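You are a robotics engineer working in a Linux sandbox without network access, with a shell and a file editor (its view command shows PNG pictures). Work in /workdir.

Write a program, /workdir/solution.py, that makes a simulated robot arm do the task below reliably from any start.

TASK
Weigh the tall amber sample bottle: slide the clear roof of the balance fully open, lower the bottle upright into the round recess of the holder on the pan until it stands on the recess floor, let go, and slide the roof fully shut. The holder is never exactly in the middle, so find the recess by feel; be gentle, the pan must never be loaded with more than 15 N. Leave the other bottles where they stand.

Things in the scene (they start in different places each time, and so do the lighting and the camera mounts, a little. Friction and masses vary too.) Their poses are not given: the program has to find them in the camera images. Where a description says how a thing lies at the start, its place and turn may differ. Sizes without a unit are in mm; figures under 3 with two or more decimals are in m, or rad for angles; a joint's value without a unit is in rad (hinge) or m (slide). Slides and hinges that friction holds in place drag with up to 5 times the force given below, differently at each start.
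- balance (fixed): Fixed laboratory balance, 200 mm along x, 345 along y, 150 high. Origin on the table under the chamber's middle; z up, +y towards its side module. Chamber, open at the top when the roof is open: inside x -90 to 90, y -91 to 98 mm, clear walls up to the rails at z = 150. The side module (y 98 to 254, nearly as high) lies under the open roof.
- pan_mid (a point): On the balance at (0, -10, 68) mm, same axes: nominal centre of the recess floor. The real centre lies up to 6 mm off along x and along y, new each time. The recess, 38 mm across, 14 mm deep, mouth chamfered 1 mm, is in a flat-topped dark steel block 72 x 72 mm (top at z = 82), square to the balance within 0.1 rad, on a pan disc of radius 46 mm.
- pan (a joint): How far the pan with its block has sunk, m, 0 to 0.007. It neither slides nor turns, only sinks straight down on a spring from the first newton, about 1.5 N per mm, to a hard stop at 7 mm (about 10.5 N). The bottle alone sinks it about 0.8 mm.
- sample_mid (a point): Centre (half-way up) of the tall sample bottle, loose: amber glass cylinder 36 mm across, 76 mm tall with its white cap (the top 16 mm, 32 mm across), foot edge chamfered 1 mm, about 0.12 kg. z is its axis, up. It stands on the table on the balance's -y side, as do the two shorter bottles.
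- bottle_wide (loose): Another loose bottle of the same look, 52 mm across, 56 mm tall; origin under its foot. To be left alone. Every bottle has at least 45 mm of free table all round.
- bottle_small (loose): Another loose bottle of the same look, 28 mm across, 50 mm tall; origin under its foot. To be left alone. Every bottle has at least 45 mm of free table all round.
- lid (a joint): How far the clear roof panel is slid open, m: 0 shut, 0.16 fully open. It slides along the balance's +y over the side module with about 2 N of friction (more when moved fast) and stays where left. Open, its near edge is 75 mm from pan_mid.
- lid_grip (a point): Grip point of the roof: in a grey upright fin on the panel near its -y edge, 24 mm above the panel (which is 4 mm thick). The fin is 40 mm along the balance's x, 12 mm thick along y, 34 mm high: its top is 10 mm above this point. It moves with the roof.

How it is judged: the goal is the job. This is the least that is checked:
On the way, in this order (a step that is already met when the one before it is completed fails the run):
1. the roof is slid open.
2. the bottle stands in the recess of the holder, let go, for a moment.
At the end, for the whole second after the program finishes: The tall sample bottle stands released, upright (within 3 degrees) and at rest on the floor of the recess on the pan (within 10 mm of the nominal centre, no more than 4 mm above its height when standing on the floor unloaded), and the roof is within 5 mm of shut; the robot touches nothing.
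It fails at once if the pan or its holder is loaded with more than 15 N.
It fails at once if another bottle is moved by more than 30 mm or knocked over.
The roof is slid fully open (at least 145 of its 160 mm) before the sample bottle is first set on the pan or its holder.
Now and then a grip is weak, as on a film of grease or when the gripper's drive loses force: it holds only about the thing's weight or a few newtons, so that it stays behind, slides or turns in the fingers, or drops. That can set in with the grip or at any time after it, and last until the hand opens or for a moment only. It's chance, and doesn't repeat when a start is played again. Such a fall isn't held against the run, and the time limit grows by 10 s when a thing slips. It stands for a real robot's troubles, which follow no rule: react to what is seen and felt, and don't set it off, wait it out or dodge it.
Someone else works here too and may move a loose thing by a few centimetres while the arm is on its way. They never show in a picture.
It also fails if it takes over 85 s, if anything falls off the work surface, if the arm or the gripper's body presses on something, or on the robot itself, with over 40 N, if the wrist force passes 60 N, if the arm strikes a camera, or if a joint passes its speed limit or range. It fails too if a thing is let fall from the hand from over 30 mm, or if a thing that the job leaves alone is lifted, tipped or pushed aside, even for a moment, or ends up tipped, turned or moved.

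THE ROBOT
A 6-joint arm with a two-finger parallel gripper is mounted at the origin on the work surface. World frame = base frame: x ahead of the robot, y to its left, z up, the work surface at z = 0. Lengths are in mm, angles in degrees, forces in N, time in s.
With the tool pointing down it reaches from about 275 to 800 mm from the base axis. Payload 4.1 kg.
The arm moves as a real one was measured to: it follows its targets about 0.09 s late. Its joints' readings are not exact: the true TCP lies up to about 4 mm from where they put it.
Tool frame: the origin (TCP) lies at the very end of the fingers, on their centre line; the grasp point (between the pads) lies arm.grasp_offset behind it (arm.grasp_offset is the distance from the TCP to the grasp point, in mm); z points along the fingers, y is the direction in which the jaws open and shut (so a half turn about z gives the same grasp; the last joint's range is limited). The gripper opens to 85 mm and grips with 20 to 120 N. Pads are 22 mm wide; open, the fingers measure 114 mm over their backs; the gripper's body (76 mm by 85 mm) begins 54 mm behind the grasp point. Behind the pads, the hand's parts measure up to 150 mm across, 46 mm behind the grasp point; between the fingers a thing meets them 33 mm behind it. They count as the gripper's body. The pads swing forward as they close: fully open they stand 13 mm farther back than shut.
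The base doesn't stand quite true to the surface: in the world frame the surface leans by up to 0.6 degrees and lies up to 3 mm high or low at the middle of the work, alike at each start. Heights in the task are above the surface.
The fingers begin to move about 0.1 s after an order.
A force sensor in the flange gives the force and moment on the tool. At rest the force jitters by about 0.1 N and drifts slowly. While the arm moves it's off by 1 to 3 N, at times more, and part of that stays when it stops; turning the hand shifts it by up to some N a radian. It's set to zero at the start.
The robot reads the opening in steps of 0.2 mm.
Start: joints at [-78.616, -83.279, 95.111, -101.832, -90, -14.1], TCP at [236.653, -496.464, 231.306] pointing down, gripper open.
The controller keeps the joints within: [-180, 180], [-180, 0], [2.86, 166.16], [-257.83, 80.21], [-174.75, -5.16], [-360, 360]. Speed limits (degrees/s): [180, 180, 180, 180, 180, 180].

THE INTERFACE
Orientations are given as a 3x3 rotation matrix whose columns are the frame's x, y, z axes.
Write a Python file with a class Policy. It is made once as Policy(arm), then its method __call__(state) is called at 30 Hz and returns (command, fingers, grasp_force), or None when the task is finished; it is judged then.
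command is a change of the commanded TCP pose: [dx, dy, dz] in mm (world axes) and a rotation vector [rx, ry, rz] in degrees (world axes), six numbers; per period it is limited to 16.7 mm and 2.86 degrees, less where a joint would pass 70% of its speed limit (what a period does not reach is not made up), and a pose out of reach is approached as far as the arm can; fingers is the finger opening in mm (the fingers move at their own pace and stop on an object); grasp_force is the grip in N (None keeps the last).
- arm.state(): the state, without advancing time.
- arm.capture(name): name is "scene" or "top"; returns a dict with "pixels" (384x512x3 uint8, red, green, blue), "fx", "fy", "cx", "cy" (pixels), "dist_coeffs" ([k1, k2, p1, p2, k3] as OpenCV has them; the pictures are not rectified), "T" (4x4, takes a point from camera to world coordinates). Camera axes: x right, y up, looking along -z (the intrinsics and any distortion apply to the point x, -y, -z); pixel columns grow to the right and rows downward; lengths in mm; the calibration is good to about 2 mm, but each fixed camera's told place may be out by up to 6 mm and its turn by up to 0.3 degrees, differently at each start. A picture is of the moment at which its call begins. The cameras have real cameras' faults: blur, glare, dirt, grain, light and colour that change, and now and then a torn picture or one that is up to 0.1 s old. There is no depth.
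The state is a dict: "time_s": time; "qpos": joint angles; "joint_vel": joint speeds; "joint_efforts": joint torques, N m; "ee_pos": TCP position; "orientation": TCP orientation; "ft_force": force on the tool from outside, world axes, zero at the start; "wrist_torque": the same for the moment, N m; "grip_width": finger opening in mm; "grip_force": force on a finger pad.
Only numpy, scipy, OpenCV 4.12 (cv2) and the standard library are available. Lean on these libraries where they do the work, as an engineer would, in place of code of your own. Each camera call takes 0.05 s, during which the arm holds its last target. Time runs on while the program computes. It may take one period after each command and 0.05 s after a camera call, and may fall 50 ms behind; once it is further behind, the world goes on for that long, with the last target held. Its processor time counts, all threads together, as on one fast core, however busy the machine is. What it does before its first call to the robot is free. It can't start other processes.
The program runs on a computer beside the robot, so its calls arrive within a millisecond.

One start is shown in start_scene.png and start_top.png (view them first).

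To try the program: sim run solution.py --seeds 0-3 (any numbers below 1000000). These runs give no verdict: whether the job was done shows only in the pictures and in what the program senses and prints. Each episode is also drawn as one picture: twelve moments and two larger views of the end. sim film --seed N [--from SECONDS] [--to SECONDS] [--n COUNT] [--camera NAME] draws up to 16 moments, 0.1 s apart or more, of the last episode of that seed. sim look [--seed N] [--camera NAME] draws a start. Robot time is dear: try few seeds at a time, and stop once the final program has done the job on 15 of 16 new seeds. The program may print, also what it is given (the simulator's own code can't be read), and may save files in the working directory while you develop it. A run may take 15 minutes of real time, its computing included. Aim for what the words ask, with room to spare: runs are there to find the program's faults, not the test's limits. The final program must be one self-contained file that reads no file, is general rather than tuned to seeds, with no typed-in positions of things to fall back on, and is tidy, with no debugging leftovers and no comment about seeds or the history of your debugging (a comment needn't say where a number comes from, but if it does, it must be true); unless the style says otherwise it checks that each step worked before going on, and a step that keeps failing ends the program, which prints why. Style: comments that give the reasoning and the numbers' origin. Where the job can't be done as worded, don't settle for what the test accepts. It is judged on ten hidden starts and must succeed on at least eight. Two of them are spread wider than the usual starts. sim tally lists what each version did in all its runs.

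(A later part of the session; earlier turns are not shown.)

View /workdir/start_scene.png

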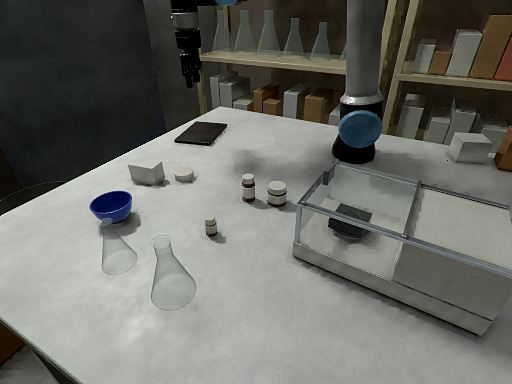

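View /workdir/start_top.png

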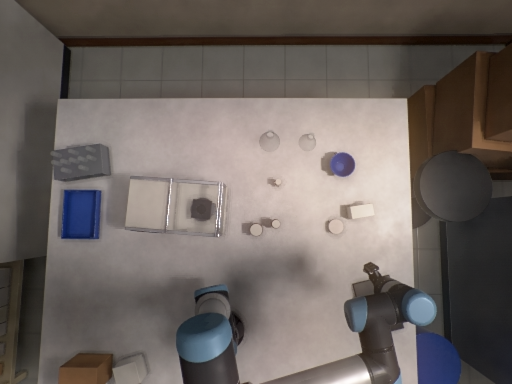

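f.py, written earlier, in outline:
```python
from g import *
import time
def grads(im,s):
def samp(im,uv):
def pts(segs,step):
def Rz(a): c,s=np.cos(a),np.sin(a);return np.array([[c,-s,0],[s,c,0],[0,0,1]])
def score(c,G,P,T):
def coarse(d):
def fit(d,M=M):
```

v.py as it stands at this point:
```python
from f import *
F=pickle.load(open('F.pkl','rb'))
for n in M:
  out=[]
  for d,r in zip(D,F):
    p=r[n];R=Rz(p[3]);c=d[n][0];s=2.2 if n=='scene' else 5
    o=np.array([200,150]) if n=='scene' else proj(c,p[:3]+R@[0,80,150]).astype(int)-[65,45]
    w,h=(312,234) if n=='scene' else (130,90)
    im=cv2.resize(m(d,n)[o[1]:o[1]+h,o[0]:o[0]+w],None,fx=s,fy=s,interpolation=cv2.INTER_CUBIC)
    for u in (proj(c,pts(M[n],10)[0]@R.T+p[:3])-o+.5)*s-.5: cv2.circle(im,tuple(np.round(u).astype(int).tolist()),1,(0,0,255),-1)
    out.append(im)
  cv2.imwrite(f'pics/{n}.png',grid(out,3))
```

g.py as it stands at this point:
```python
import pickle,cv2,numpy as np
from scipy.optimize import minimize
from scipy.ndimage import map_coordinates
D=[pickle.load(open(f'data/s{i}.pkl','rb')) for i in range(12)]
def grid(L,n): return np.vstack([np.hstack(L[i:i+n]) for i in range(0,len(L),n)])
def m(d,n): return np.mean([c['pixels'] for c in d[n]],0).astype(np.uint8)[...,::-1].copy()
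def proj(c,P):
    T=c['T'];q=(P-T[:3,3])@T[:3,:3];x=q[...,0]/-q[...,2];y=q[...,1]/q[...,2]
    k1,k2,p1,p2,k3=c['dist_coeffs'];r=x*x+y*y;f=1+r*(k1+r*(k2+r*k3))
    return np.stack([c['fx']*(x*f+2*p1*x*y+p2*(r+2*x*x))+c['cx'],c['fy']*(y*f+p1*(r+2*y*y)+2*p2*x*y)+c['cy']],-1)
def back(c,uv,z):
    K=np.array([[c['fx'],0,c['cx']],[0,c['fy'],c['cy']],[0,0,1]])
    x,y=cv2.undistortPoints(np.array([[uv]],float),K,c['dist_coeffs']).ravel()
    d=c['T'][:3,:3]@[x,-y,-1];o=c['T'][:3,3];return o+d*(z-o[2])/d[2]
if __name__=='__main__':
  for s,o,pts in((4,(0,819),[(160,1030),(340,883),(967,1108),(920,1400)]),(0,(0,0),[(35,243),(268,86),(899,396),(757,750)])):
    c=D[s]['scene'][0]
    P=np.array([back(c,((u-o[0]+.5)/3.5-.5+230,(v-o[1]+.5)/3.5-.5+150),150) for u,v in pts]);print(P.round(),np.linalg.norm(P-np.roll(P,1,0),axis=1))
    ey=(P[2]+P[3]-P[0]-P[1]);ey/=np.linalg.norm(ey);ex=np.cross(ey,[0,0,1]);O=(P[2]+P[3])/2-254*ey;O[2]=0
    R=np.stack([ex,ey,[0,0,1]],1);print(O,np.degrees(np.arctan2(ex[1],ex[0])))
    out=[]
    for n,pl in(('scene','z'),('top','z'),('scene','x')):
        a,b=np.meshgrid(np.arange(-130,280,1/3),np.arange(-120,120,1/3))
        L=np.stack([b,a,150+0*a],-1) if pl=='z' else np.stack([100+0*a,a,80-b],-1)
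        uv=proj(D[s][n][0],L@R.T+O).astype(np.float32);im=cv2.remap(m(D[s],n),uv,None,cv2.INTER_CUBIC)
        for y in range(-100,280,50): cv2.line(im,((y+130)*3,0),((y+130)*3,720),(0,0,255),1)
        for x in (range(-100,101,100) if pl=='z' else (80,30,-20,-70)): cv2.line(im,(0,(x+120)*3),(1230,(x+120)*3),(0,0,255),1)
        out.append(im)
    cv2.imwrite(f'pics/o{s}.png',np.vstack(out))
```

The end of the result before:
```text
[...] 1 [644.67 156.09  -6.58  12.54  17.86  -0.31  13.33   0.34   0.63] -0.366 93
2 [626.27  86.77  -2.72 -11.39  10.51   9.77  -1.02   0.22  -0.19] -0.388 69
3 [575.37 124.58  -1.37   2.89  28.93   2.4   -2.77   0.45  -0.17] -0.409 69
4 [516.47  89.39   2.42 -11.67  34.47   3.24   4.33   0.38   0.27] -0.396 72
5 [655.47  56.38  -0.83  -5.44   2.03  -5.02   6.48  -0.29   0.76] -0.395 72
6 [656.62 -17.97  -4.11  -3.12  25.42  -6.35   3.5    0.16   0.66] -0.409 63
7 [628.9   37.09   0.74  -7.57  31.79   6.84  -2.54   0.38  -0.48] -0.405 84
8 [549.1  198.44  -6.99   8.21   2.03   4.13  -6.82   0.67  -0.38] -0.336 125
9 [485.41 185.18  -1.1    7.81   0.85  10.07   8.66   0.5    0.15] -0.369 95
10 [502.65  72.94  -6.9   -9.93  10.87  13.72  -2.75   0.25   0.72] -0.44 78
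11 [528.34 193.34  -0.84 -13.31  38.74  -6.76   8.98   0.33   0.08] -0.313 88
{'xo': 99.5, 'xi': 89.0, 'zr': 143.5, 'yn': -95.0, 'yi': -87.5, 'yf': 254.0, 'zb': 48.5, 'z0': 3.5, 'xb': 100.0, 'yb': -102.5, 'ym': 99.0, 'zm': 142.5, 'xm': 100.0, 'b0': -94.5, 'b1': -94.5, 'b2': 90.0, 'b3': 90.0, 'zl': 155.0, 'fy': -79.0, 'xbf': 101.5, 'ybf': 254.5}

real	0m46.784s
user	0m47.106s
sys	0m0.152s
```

```bash
cd /workdir; cat > v.py <<'E'
from f import *
out=[]
# seed, front foot px (4x crop coords), radius
for s,(u,v),r in[(10,(858-640,1893-1440),18),(3,(128,853-480),18),(5,(1686-1280,784-480),18),(1,(850-640,411),26),(7,(961-640,1361-960),26),(4,(819-640,830-480),26),(8,(1498-1280,1375-960),14),(9,(236,1754-1440),14)]:
    c=D[s]['scene'][0];p=back(c,((u+.5)/4-.5+140,(v+.5)/4-.5+140),0);e=c['T'][:3,3]-p;e[2]=0;e/=np.linalg.norm(e);C=p-r*e;t=np.cross([0,0,1],e)
    a,z=np.meshgrid(np.arange(-r,r,1/6),np.arange(90,-10,-1/8))
    P=C+a[...,None]*t+np.sqrt(np.maximum(r*r-a*a,0))[...,None]*e+z[...,None]*[0,0,1]
    im=cv2.remap(m(D[s],'scene'),proj(c,P).astype(np.float32),None,cv2.INTER_CUBIC)
    for k in range(0,90,10): cv2.line(im,(0,(90-k)*8),(60,(90-k)*8),(0,0,255),1);cv2.putText(im,str(k),(0,(90-k)*8),0,.5,(255,0,0))
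    out.append(im)
cv2.imwrite('pics/a.png',np.hstack(out))
E
python3 v.py
```

View /workdir/pics/a.png

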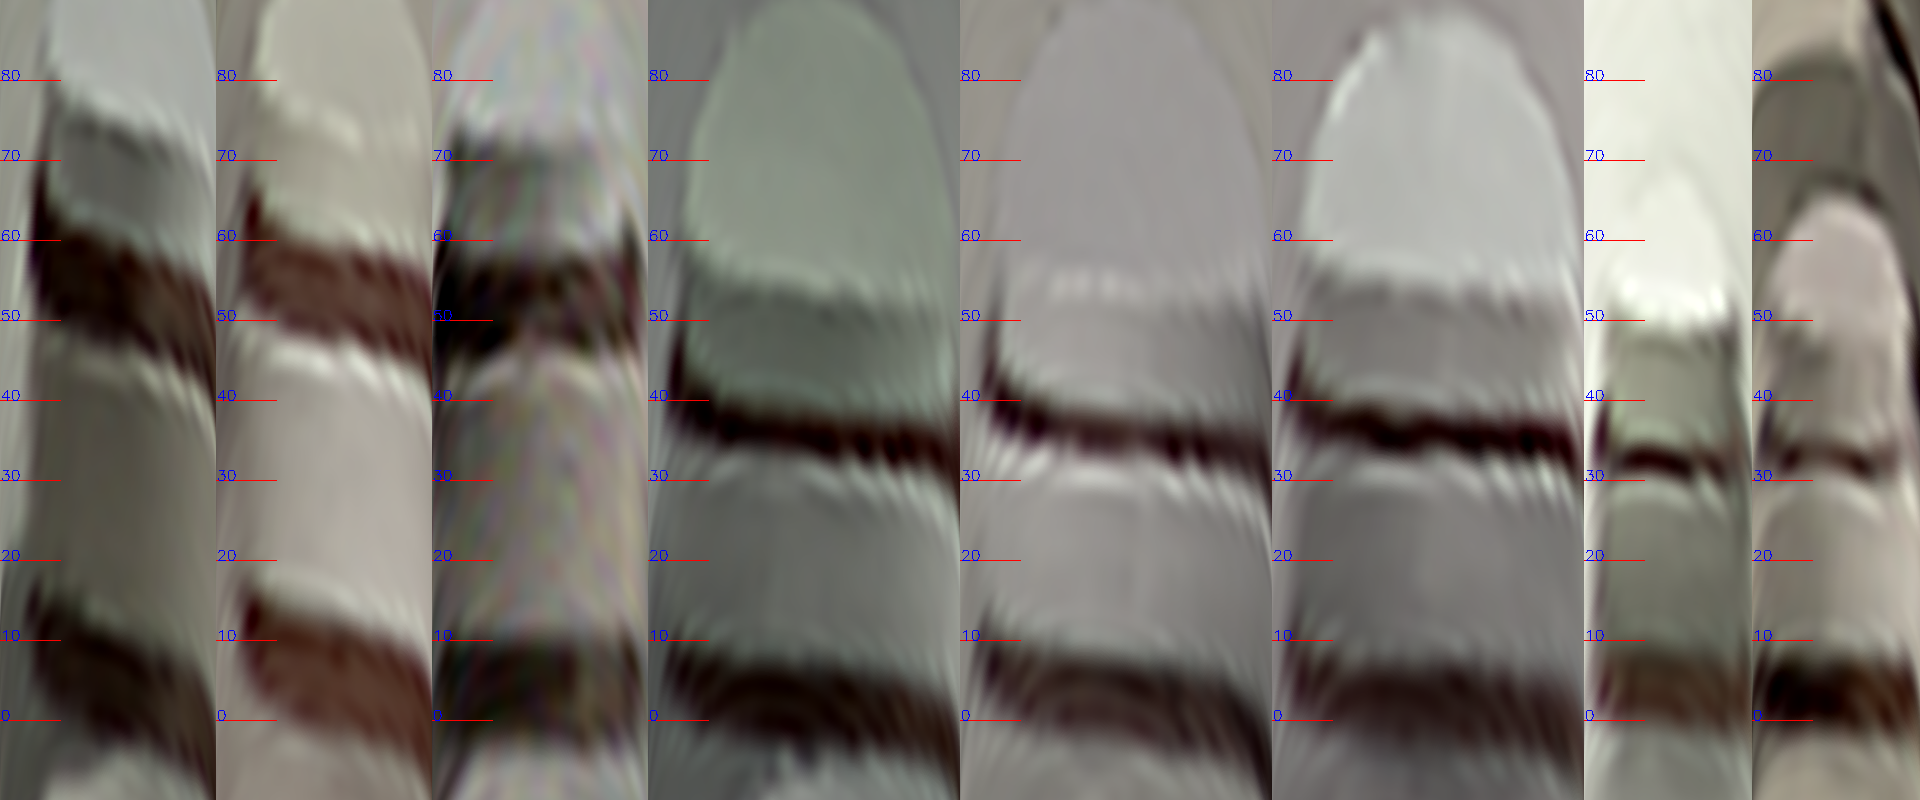

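```bash
cd /workdir; cat > vis.py <<'E'
import cv2
import numpy as np
from scipy.optimize import differential_evolution
from scipy.spatial.transform import Rotation

cv2.setNumThreads(1)

UP = np.array([0.0, 0.0, 1.0])

# Sizes from the task description (mm). Bottles are (radius, height).
SAMPLE, WIDE, SMALL = (18.0, 76.0), (26.0, 56.0), (14.0, 50.0)
CAP_HEIGHT = 16.0
PAN_MID = np.array([0.0, -10.0, 68.0])
BLOCK_TOP, BLOCK_HALF, RECESS_RADIUS = 82.0, 36.0, 19.0
RAIL_TOP, FIN_TOP, LID_TRAVEL = 150.0, 188.0, 160.0
# Measured on rectified camera pictures.
FIN_Y = -79.0            # the fin's centre on the balance with the roof shut
LABEL = (0.15, 0.63)     # the white label's ends, as shares of a bottle's height


def unit(v):
    return v / np.maximum(np.linalg.norm(v, axis=-1, keepdims=True), 1e-9)


def heading(angle):
    """Level unit vector(s) at the given angle(s) from the x axis."""
    return np.stack([np.cos(angle), np.sin(angle), np.zeros_like(angle)], -1)


def turn(angle):
    """Rotation matrix (or matrices) about the vertical."""
    return Rotation.from_rotvec(np.multiply.outer(angle, UP)).as_matrix()


def lattice(*axes):
    return np.stack(np.meshgrid(*axes, indexing="ij"), -1).reshape(-1, len(axes))


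def maximise(score, centre, reach, rounds=30, size=12):
    """Best parameters within centre +- reach; score takes one candidate per row."""
    centre, reach = np.asarray(centre, float), np.asarray(reach, float)
    best = differential_evolution(
        lambda p: -score(p.T), list(zip(centre - reach, centre + reach)), x0=centre,
        popsize=size, maxiter=rounds, tol=0.002, polish=False, vectorized=True,
        updating="deferred", rng=0)
    return best.x, -best.fun


class View:
    """A calibrated picture, sampled at world points.

    Brightness is kept as a logarithm, so that contrasts don't depend on the lighting.
    """

    def __init__(self, shots):
        self.cal = shots[0]
        self.eye = self.cal["T"][:3, 3]
        # The median of a few shots removes torn pictures and some of the grain.
        self.rgb = np.median([s["pixels"] for s in shots], axis=0).astype(np.float32)
        self.log = cv2.GaussianBlur(np.log(self.rgb[..., 1:].mean(2) + 12), (0, 0), 0.6)
        self.slope = np.dstack([cv2.Sobel(self.log, cv2.CV_32F, i, 1 - i, scale=1 / 8)
                                for i in (1, 0)])

    def project(self, points):
        # cv2.projectPoints always builds its Jacobians: too slow for millions of points.
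        c = self.cal
        q = ((points - self.eye).reshape(-1, 3) @ c["T"][:3, :3]).astype(np.float32)
        x, y = -q[:, 0] / q[:, 2], q[:, 1] / q[:, 2]
        k1, k2, p1, p2, k3 = map(float, c["dist_coeffs"])
        r = np.minimum(x * x + y * y, 1.5)  # the lens model folds back far outside the frame
        f = 1 + r * (k1 + r * (k2 + r * k3))
        u = float(c["fx"]) * (x * f + 2 * p1 * x * y + p2 * (r + 2 * x * x)) + float(c["cx"])
        v = float(c["fy"]) * (y * f + p1 * (r + 2 * y * y) + 2 * p2 * x * y) + float(c["cy"])
        return np.stack([u, v], -1).reshape(points.shape[:-1] + (2,))

    @staticmethod
    def sample(image, pixels):
        """Values at pixels (candidates, points, 2); NaN outside the picture."""
        return np.concatenate([
            cv2.remap(image, pixels[i:i + 30000], None, cv2.INTER_LINEAR,
                      borderValue=(np.nan,) * 4) for i in range(0, len(pixels), 30000)])

    def brightness(self, points):
        return self.sample(self.log, self.project(points))

    def contrast(self, dark, light):
        """Per pair of points, -1 to 1: is the first darker? Saturates, so clutter can't dominate."""
        step = np.nan_to_num(self.brightness(light) - self.brightness(dark))
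        return step / (np.abs(step) + 0.3)

    def edges(self, points, along):
        """Per point, -1 to 1: does an edge of either sign run through it in this direction?"""
        pixels = self.project(points)
        t = unit(self.project(points + along) - pixels)
        g = np.nan_to_num(self.sample(self.slope, pixels))
        across = np.abs(g[..., 0] * t[..., 1] - g[..., 1] * t[..., 0])
        lengthwise = np.abs(g[..., 0] * t[..., 0] + g[..., 1] * t[..., 1])
        return (across - lengthwise) / (across + lengthwise + 0.04)


# ---------------------------------------------------------------- the balance

def balance_edges(camera, step):
    """Points on the edges this camera sees, their directions, and which move with the roof.

    The figures are the task's where it gives them, else measured on rectified pictures.
    """
    def along_x(y, z, half=100):
        return (-half, y, z), (half, y, z)

    def along_y(x, z, start=-95, end=254):
        return (x, start, z), (x, end, z)

    def upright(x, y, low, high):
        return (x, y, low), (x, y, high)

    body = [along_y(-100, 150), along_y(89, 150), along_y(100, 150), along_x(-95, 150),
            along_x(254, 143), along_x(98, 143, 89)]
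    roof = [along_x(y, 155) for y in (-95, -89, 90, 96)]
    if camera == "top":
        body += [along_y(-89, 150), along_x(98, 49, 89), along_x(-97, 49)]
    else:
        body += [along_y(-89, 143), along_y(100, 143), along_x(-87, 143, 89), along_y(100, 49),
                 along_y(100, 3), upright(100, -96, 0, 150), upright(100, 254, 0, 143),
                 upright(99, 98, 50, 143)]
        near, far = FIN_Y - 6, FIN_Y + 6
        # The fin is small but tells the roof's place best, so it counts twice.
        roof += 2 * [along_x(near, 188, 20), along_x(far, 154, 20), along_y(-20, 188, near, far),
                     along_y(20, 154, near, far), upright(20, near, 154, 188),
                     upright(-20, far, 154, 188)]
    rows = []
    for k, (a, b) in enumerate(np.array(body + roof, float)):
        n = max(2, int(np.linalg.norm(b - a) / step))
        rows += [(a + (b - a) * (i + 0.5) / n, unit(b - a), (0, k >= len(body), 0))
                 for i in range(n)]
    return np.array(rows, float).transpose(1, 0, 2)


def balance_score(view, edges, origin, yaw, slide):
    points, along, moving = edges
    to_world = turn(-yaw)  # transposed, for row vectors
    placed = (points + slide[:, None, None] * moving) @ to_world + origin[:, None]
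    return view.edges(placed, along @ to_world).mean(1)


def dark_spots(views, count=3):
    """Places within the arm's reach where both cameras see a dark patch at the holder's height."""
    xs, ys = np.arange(200, 850, 5.0), np.arange(-500, 500, 5.0)
    points = lattice(xs, ys, [BLOCK_TOP]).reshape(len(xs), len(ys), 3)
    response = np.inf
    for view in views.values():
        plane = view.brightness(points)
        plane = np.nan_to_num(plane, nan=np.nanmedian(plane))
        response = np.minimum(response, cv2.medianBlur(
            cv2.blur(plane, (27, 27)) - cv2.blur(plane, (11, 11)), 3))
    spots = []
    for _ in range(count):
        spots.append(points.reshape(-1, 3)[response.argmax()] * [1, 1, 0])
        response[np.linalg.norm(points[..., :2] - spots[-1][:2], axis=2) < 80] = -np.inf
    return spots


def find_balance(views):
    """The balance's origin as each camera sees it, its yaw, the roof's slide and a score."""
    sparse = {name: balance_edges(name, 30) for name in views}
    trials = lattice(np.arange(-12, 13, 6), np.arange(-12, 13, 6),
                     np.radians(np.arange(-45, 46, 2)))
    guesses = []
    for spot in dark_spots(views):
        yaw = trials[:, 2]
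        origin = spot + trials * [1, 1, 0] - turn(yaw) @ (PAN_MID * [1, 1, 0])
        # Each camera takes its own best shift: their calibrations differ by several mm.
        score = sum(balance_score(view, sparse[name], origin, yaw, 0 * yaw).reshape(25, -1).max(0)
                    for name, view in views.items())
        k = score.argmax()
        guesses.append((score[k], spot - turn(yaw[k]) @ (PAN_MID * [1, 1, 0]), yaw[k]))
    _, origin, yaw = max(guesses, key=lambda g: g[0])

    dense = {name: balance_edges(name, 14) for name in views}

    def score(p):  # p: x, y for the scene camera; x, y for the top camera; yaw; slide
        return sum(weight * balance_score(views[name], dense[name], np.c_[xy, 0 * p[:, 0]],
                                          p[:, 4], p[:, 5])
                   for name, xy, weight in (("scene", p[:, :2], 0.65), ("top", p[:, 2:4], 0.35)))

    p, quality = maximise(score, [*origin[:2], *origin[:2], yaw, 28], [22, 22, 22, 22, 0.06, 32],
                          rounds=70, size=15)
    return {"scene": np.r_[p[:2], 0], "top": np.r_[p[2:4], 0]}, p[4], p[5], quality


# ---------------------------------------------------------------- the bottles

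def bottle_score(view, size, foot, axis=UP, angles=5):
    """How well a bottle with this foot and axis explains the picture, up to 1.

    The amber glass shows as two dark bands: under the label, and between label and cap.
    """
    radius, height = size
    low, high, shoulder = LABEL[0] * height, LABEL[1] * height, height - CAP_HEIGHT
    gap = min(2.8, (shoulder - high) / 2 + 0.5)
    dark, light = [], []  # towards the camera, sideways, along the axis
    for a in np.radians(np.linspace(-55, 55, angles)):
        for r, z, step in ((radius, 0, -2.8), (radius, low, 2.8), (radius, high, -gap),
                           (radius - 2, shoulder, gap)):
            dark.append((r * np.cos(a), r * np.sin(a), z - step))
            light.append((r * np.cos(a), r * np.sin(a), z + step))
    for z in (0.35 * low, 0.7 * low, 0.65 * high + 0.35 * shoulder, 0.3 * high + 0.7 * shoulder):
        for side in (-1, 1):
            dark.append((0.53 * radius, side * 0.85 * radius, z))
            light.append((0.53 * radius, side * 1.18 * radius, z))
    axis = np.broadcast_to(axis, foot.shape)
    sideways = unit(np.cross(axis, view.eye - foot))
    frame = np.stack([np.cross(sideways, axis), sideways, axis], 1)
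    return view.contrast(np.array(dark) @ frame + foot[:, None],
                         np.array(light) @ frame + foot[:, None]).mean(1)


def find_standing(view, size, places):
    """The best foot position for an upright bottle near one of the places, and its score."""
    rough = bottle_score(view, size, places, angles=3)
    found = []
    for _ in range(3):
        start = places[rough.argmax()]
        rough[np.linalg.norm(places - start, axis=1) < 20] = -1
        near = start + lattice(np.arange(-5, 5.1, 0.5), np.arange(-5, 5.1, 0.5), [0])
        score = bottle_score(view, size, near, angles=7)
        found.append((near[score.argmax()], score.max()))
    return max(found, key=lambda f: f[1])
E
cat > t1.py <<'E'
from vis import *
import pickle,time,glob
np.set_printoptions(precision=1,suppress=True,linewidth=170)
out=[]
for i in range(12):
    d=pickle.load(open(f'data/s{i}.pkl','rb'));t=time.time()
    V={n:View(d[n][:3]) for n in('scene','top')};t1=time.time()
    O,yaw,q,s=find_balance(V);t2=time.time()
    pl=lattice(np.arange(-300,300,4.),np.arange(-560,-110,4.),[0])@turn(yaw).T+O['scene']
    B=[find_standing(V['scene'],z,pl) for z in(SAMPLE,WIDE,SMALL)];t3=time.time()
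    r=find_standing(V['scene'],SAMPLE,pl[np.linalg.norm(pl-B[0][0],axis=1)>30])
    print(i,O['scene'][:2],(O['top']-O['scene'])[:2],'%.1f q%.1f s%.2f'%(np.degrees(yaw),q,s),[(b[:2].round().tolist(),round(float(c),2)) for b,c in B],'2nd %.2f'%r[1],((B[0][0]-O['scene'])@turn(yaw))[:2],'%.2f %.2f %.2f'%(t1-t,t2-t1,t3-t2))
    im=cv2.resize(V['scene'].rgb[120:,100:,::-1].astype(np.uint8),None,fx=1.6,fy=1.6)
    P,_,mv=balance_edges('scene',10)
    def dr(P,c):
        for u in (V['scene'].project(P)-[100,120]+.5)*1.6-.5: cv2.circle(im,tuple(np.round(u).astype(int).tolist()),1,c,-1)
    dr((P+q*mv)@turn(yaw).T+O['scene'],(0,0,255))
    for (b,_),z,c in zip(B,(SAMPLE,WIDE,SMALL),((0,255,0),(255,0,0),(0,255,255))): dr(b+heading(np.arange(0,6.3,.4))*(z[0]-2)+UP*z[1],c)
    out.append(im)
cv2.imwrite('pics/a.png',np.vstack([np.hstack(out[i:i+3]) for i in range(0,12,3)]))
E
OMP_NUM_THREADS=1 python3 t1.py
```

View /workdir/pics/a.png

```text
0 [ 647.6 -385.2] [-8.5  1.4] 1.9 q0.6 s0.10 [([629.0, -749.0], 0.28), ([710.0, -825.0], 0.21), ([689.0, -831.0], 0.32)] 2nd 0.27 [ -30.6 -362.5] 0.06 0.75 0.20
1 [652.8 153.2] [-4.2  9.2] 13.3 q21.6 s0.37 [([483.0, -228.0], 0.37), ([619.0, -234.0], 0.76), ([500.0, -343.0], 0.59)] 2nd 0.35 [-253.  -331.8] 0.05 0.56 0.15
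2 [627.9  87.8] [ 6.8 -4.4] -11.2 q2.6 s0.42 [([452.0, -215.0], 0.76), ([456.0, -123.0], 0.78), ([568.0, -281.0], 0.61)] 2nd 0.41 [-114.  -331.6] 0.04 0.41 0.14
3 [576.  124.2] [ 0.2 -6.4] 2.5 q28.0 s0.44 [([652.0, -306.0], 0.7), ([416.0, -198.0], 0.7), ([433.0, -276.0], 0.52)] 2nd 0.36 [  57.1 -433.5] 0.04 0.44 0.13
4 [513.9  90.3] [ 5.6 -0.3] -11.9 q32.3 s0.42 [([394.0, -258.0], 0.68), ([575.0, -288.0], 0.72), ([412.0, -124.0], 0.5)] 2nd 0.33 [ -45.6 -365.9] 0.04 0.42 0.13
5 [659.4  57.1] [-5.8  5. ] -5.2 q1.6 s0.41 [([505.0, -200.0], 0.72), ([516.0, -315.0], 0.74), ([458.0, -158.0], 0.6)] 2nd 0.39 [-130.1 -270.3] 0.04 0.50 0.16
6 [660.2 -16.1] [-7.4  0.6] -3.2 q24.0 s0.44 [([534.0, -223.0], 0.67), ([513.0, -293.0], 0.68), ([611.0, -268.0], 0.58)] 2nd 0.36 [-114.4 -213.4] 0.05 0.59 0.14
7 [627.1  36.9] [ 8.  -5.6] -7.4 q29.2 s0.43 [([364.0, -231.0], 0.74), ([587.0, -204.0], 0.7), ([434.0, -339.0], 0.55)] 2nd 0.42 [-226.6 -299.3] 0.04 0.45 0.13
8 [557.5 195.5] [-6.5  1.6] 7.9 q-1.5 s0.37 [([608.0, -343.0], 0.33), ([453.0, -181.0], 0.72), ([617.0, -259.0], 0.61)] 2nd 0.32 [ -24. -540.] 0.04 0.41 0.13
9 [486.8 186.9] [8.3 4.7] 9.0 q0.5 s0.40 [([421.0, -138.0], 0.76), ([483.0, -309.0], 0.67), ([559.0, -279.0], 0.6)] 2nd 0.40 [-115.4 -311.1] 0.04 0.45 0.14
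10 [514.7  69.6] [ 5.1 -3.6] -9.6 q15.8 s0.44 [([682.0, -193.0], 0.74), ([500.0, -331.0], 0.74), ([468.0, -149.0], 0.62)] 2nd 0.37 [ 208.4 -231.4] 0.04 0.45 0.14
11 [530.8 193.7] [-7.5  5.4] -12.7 q35.9 s0.35 [([640.0, -208.0], 0.36), ([598.0, -254.0], 0.77), ([429.0, -203.0], 0.63)] 2nd 0.34 [ 195.  -368.2] 0.06 0.76 0.27
```

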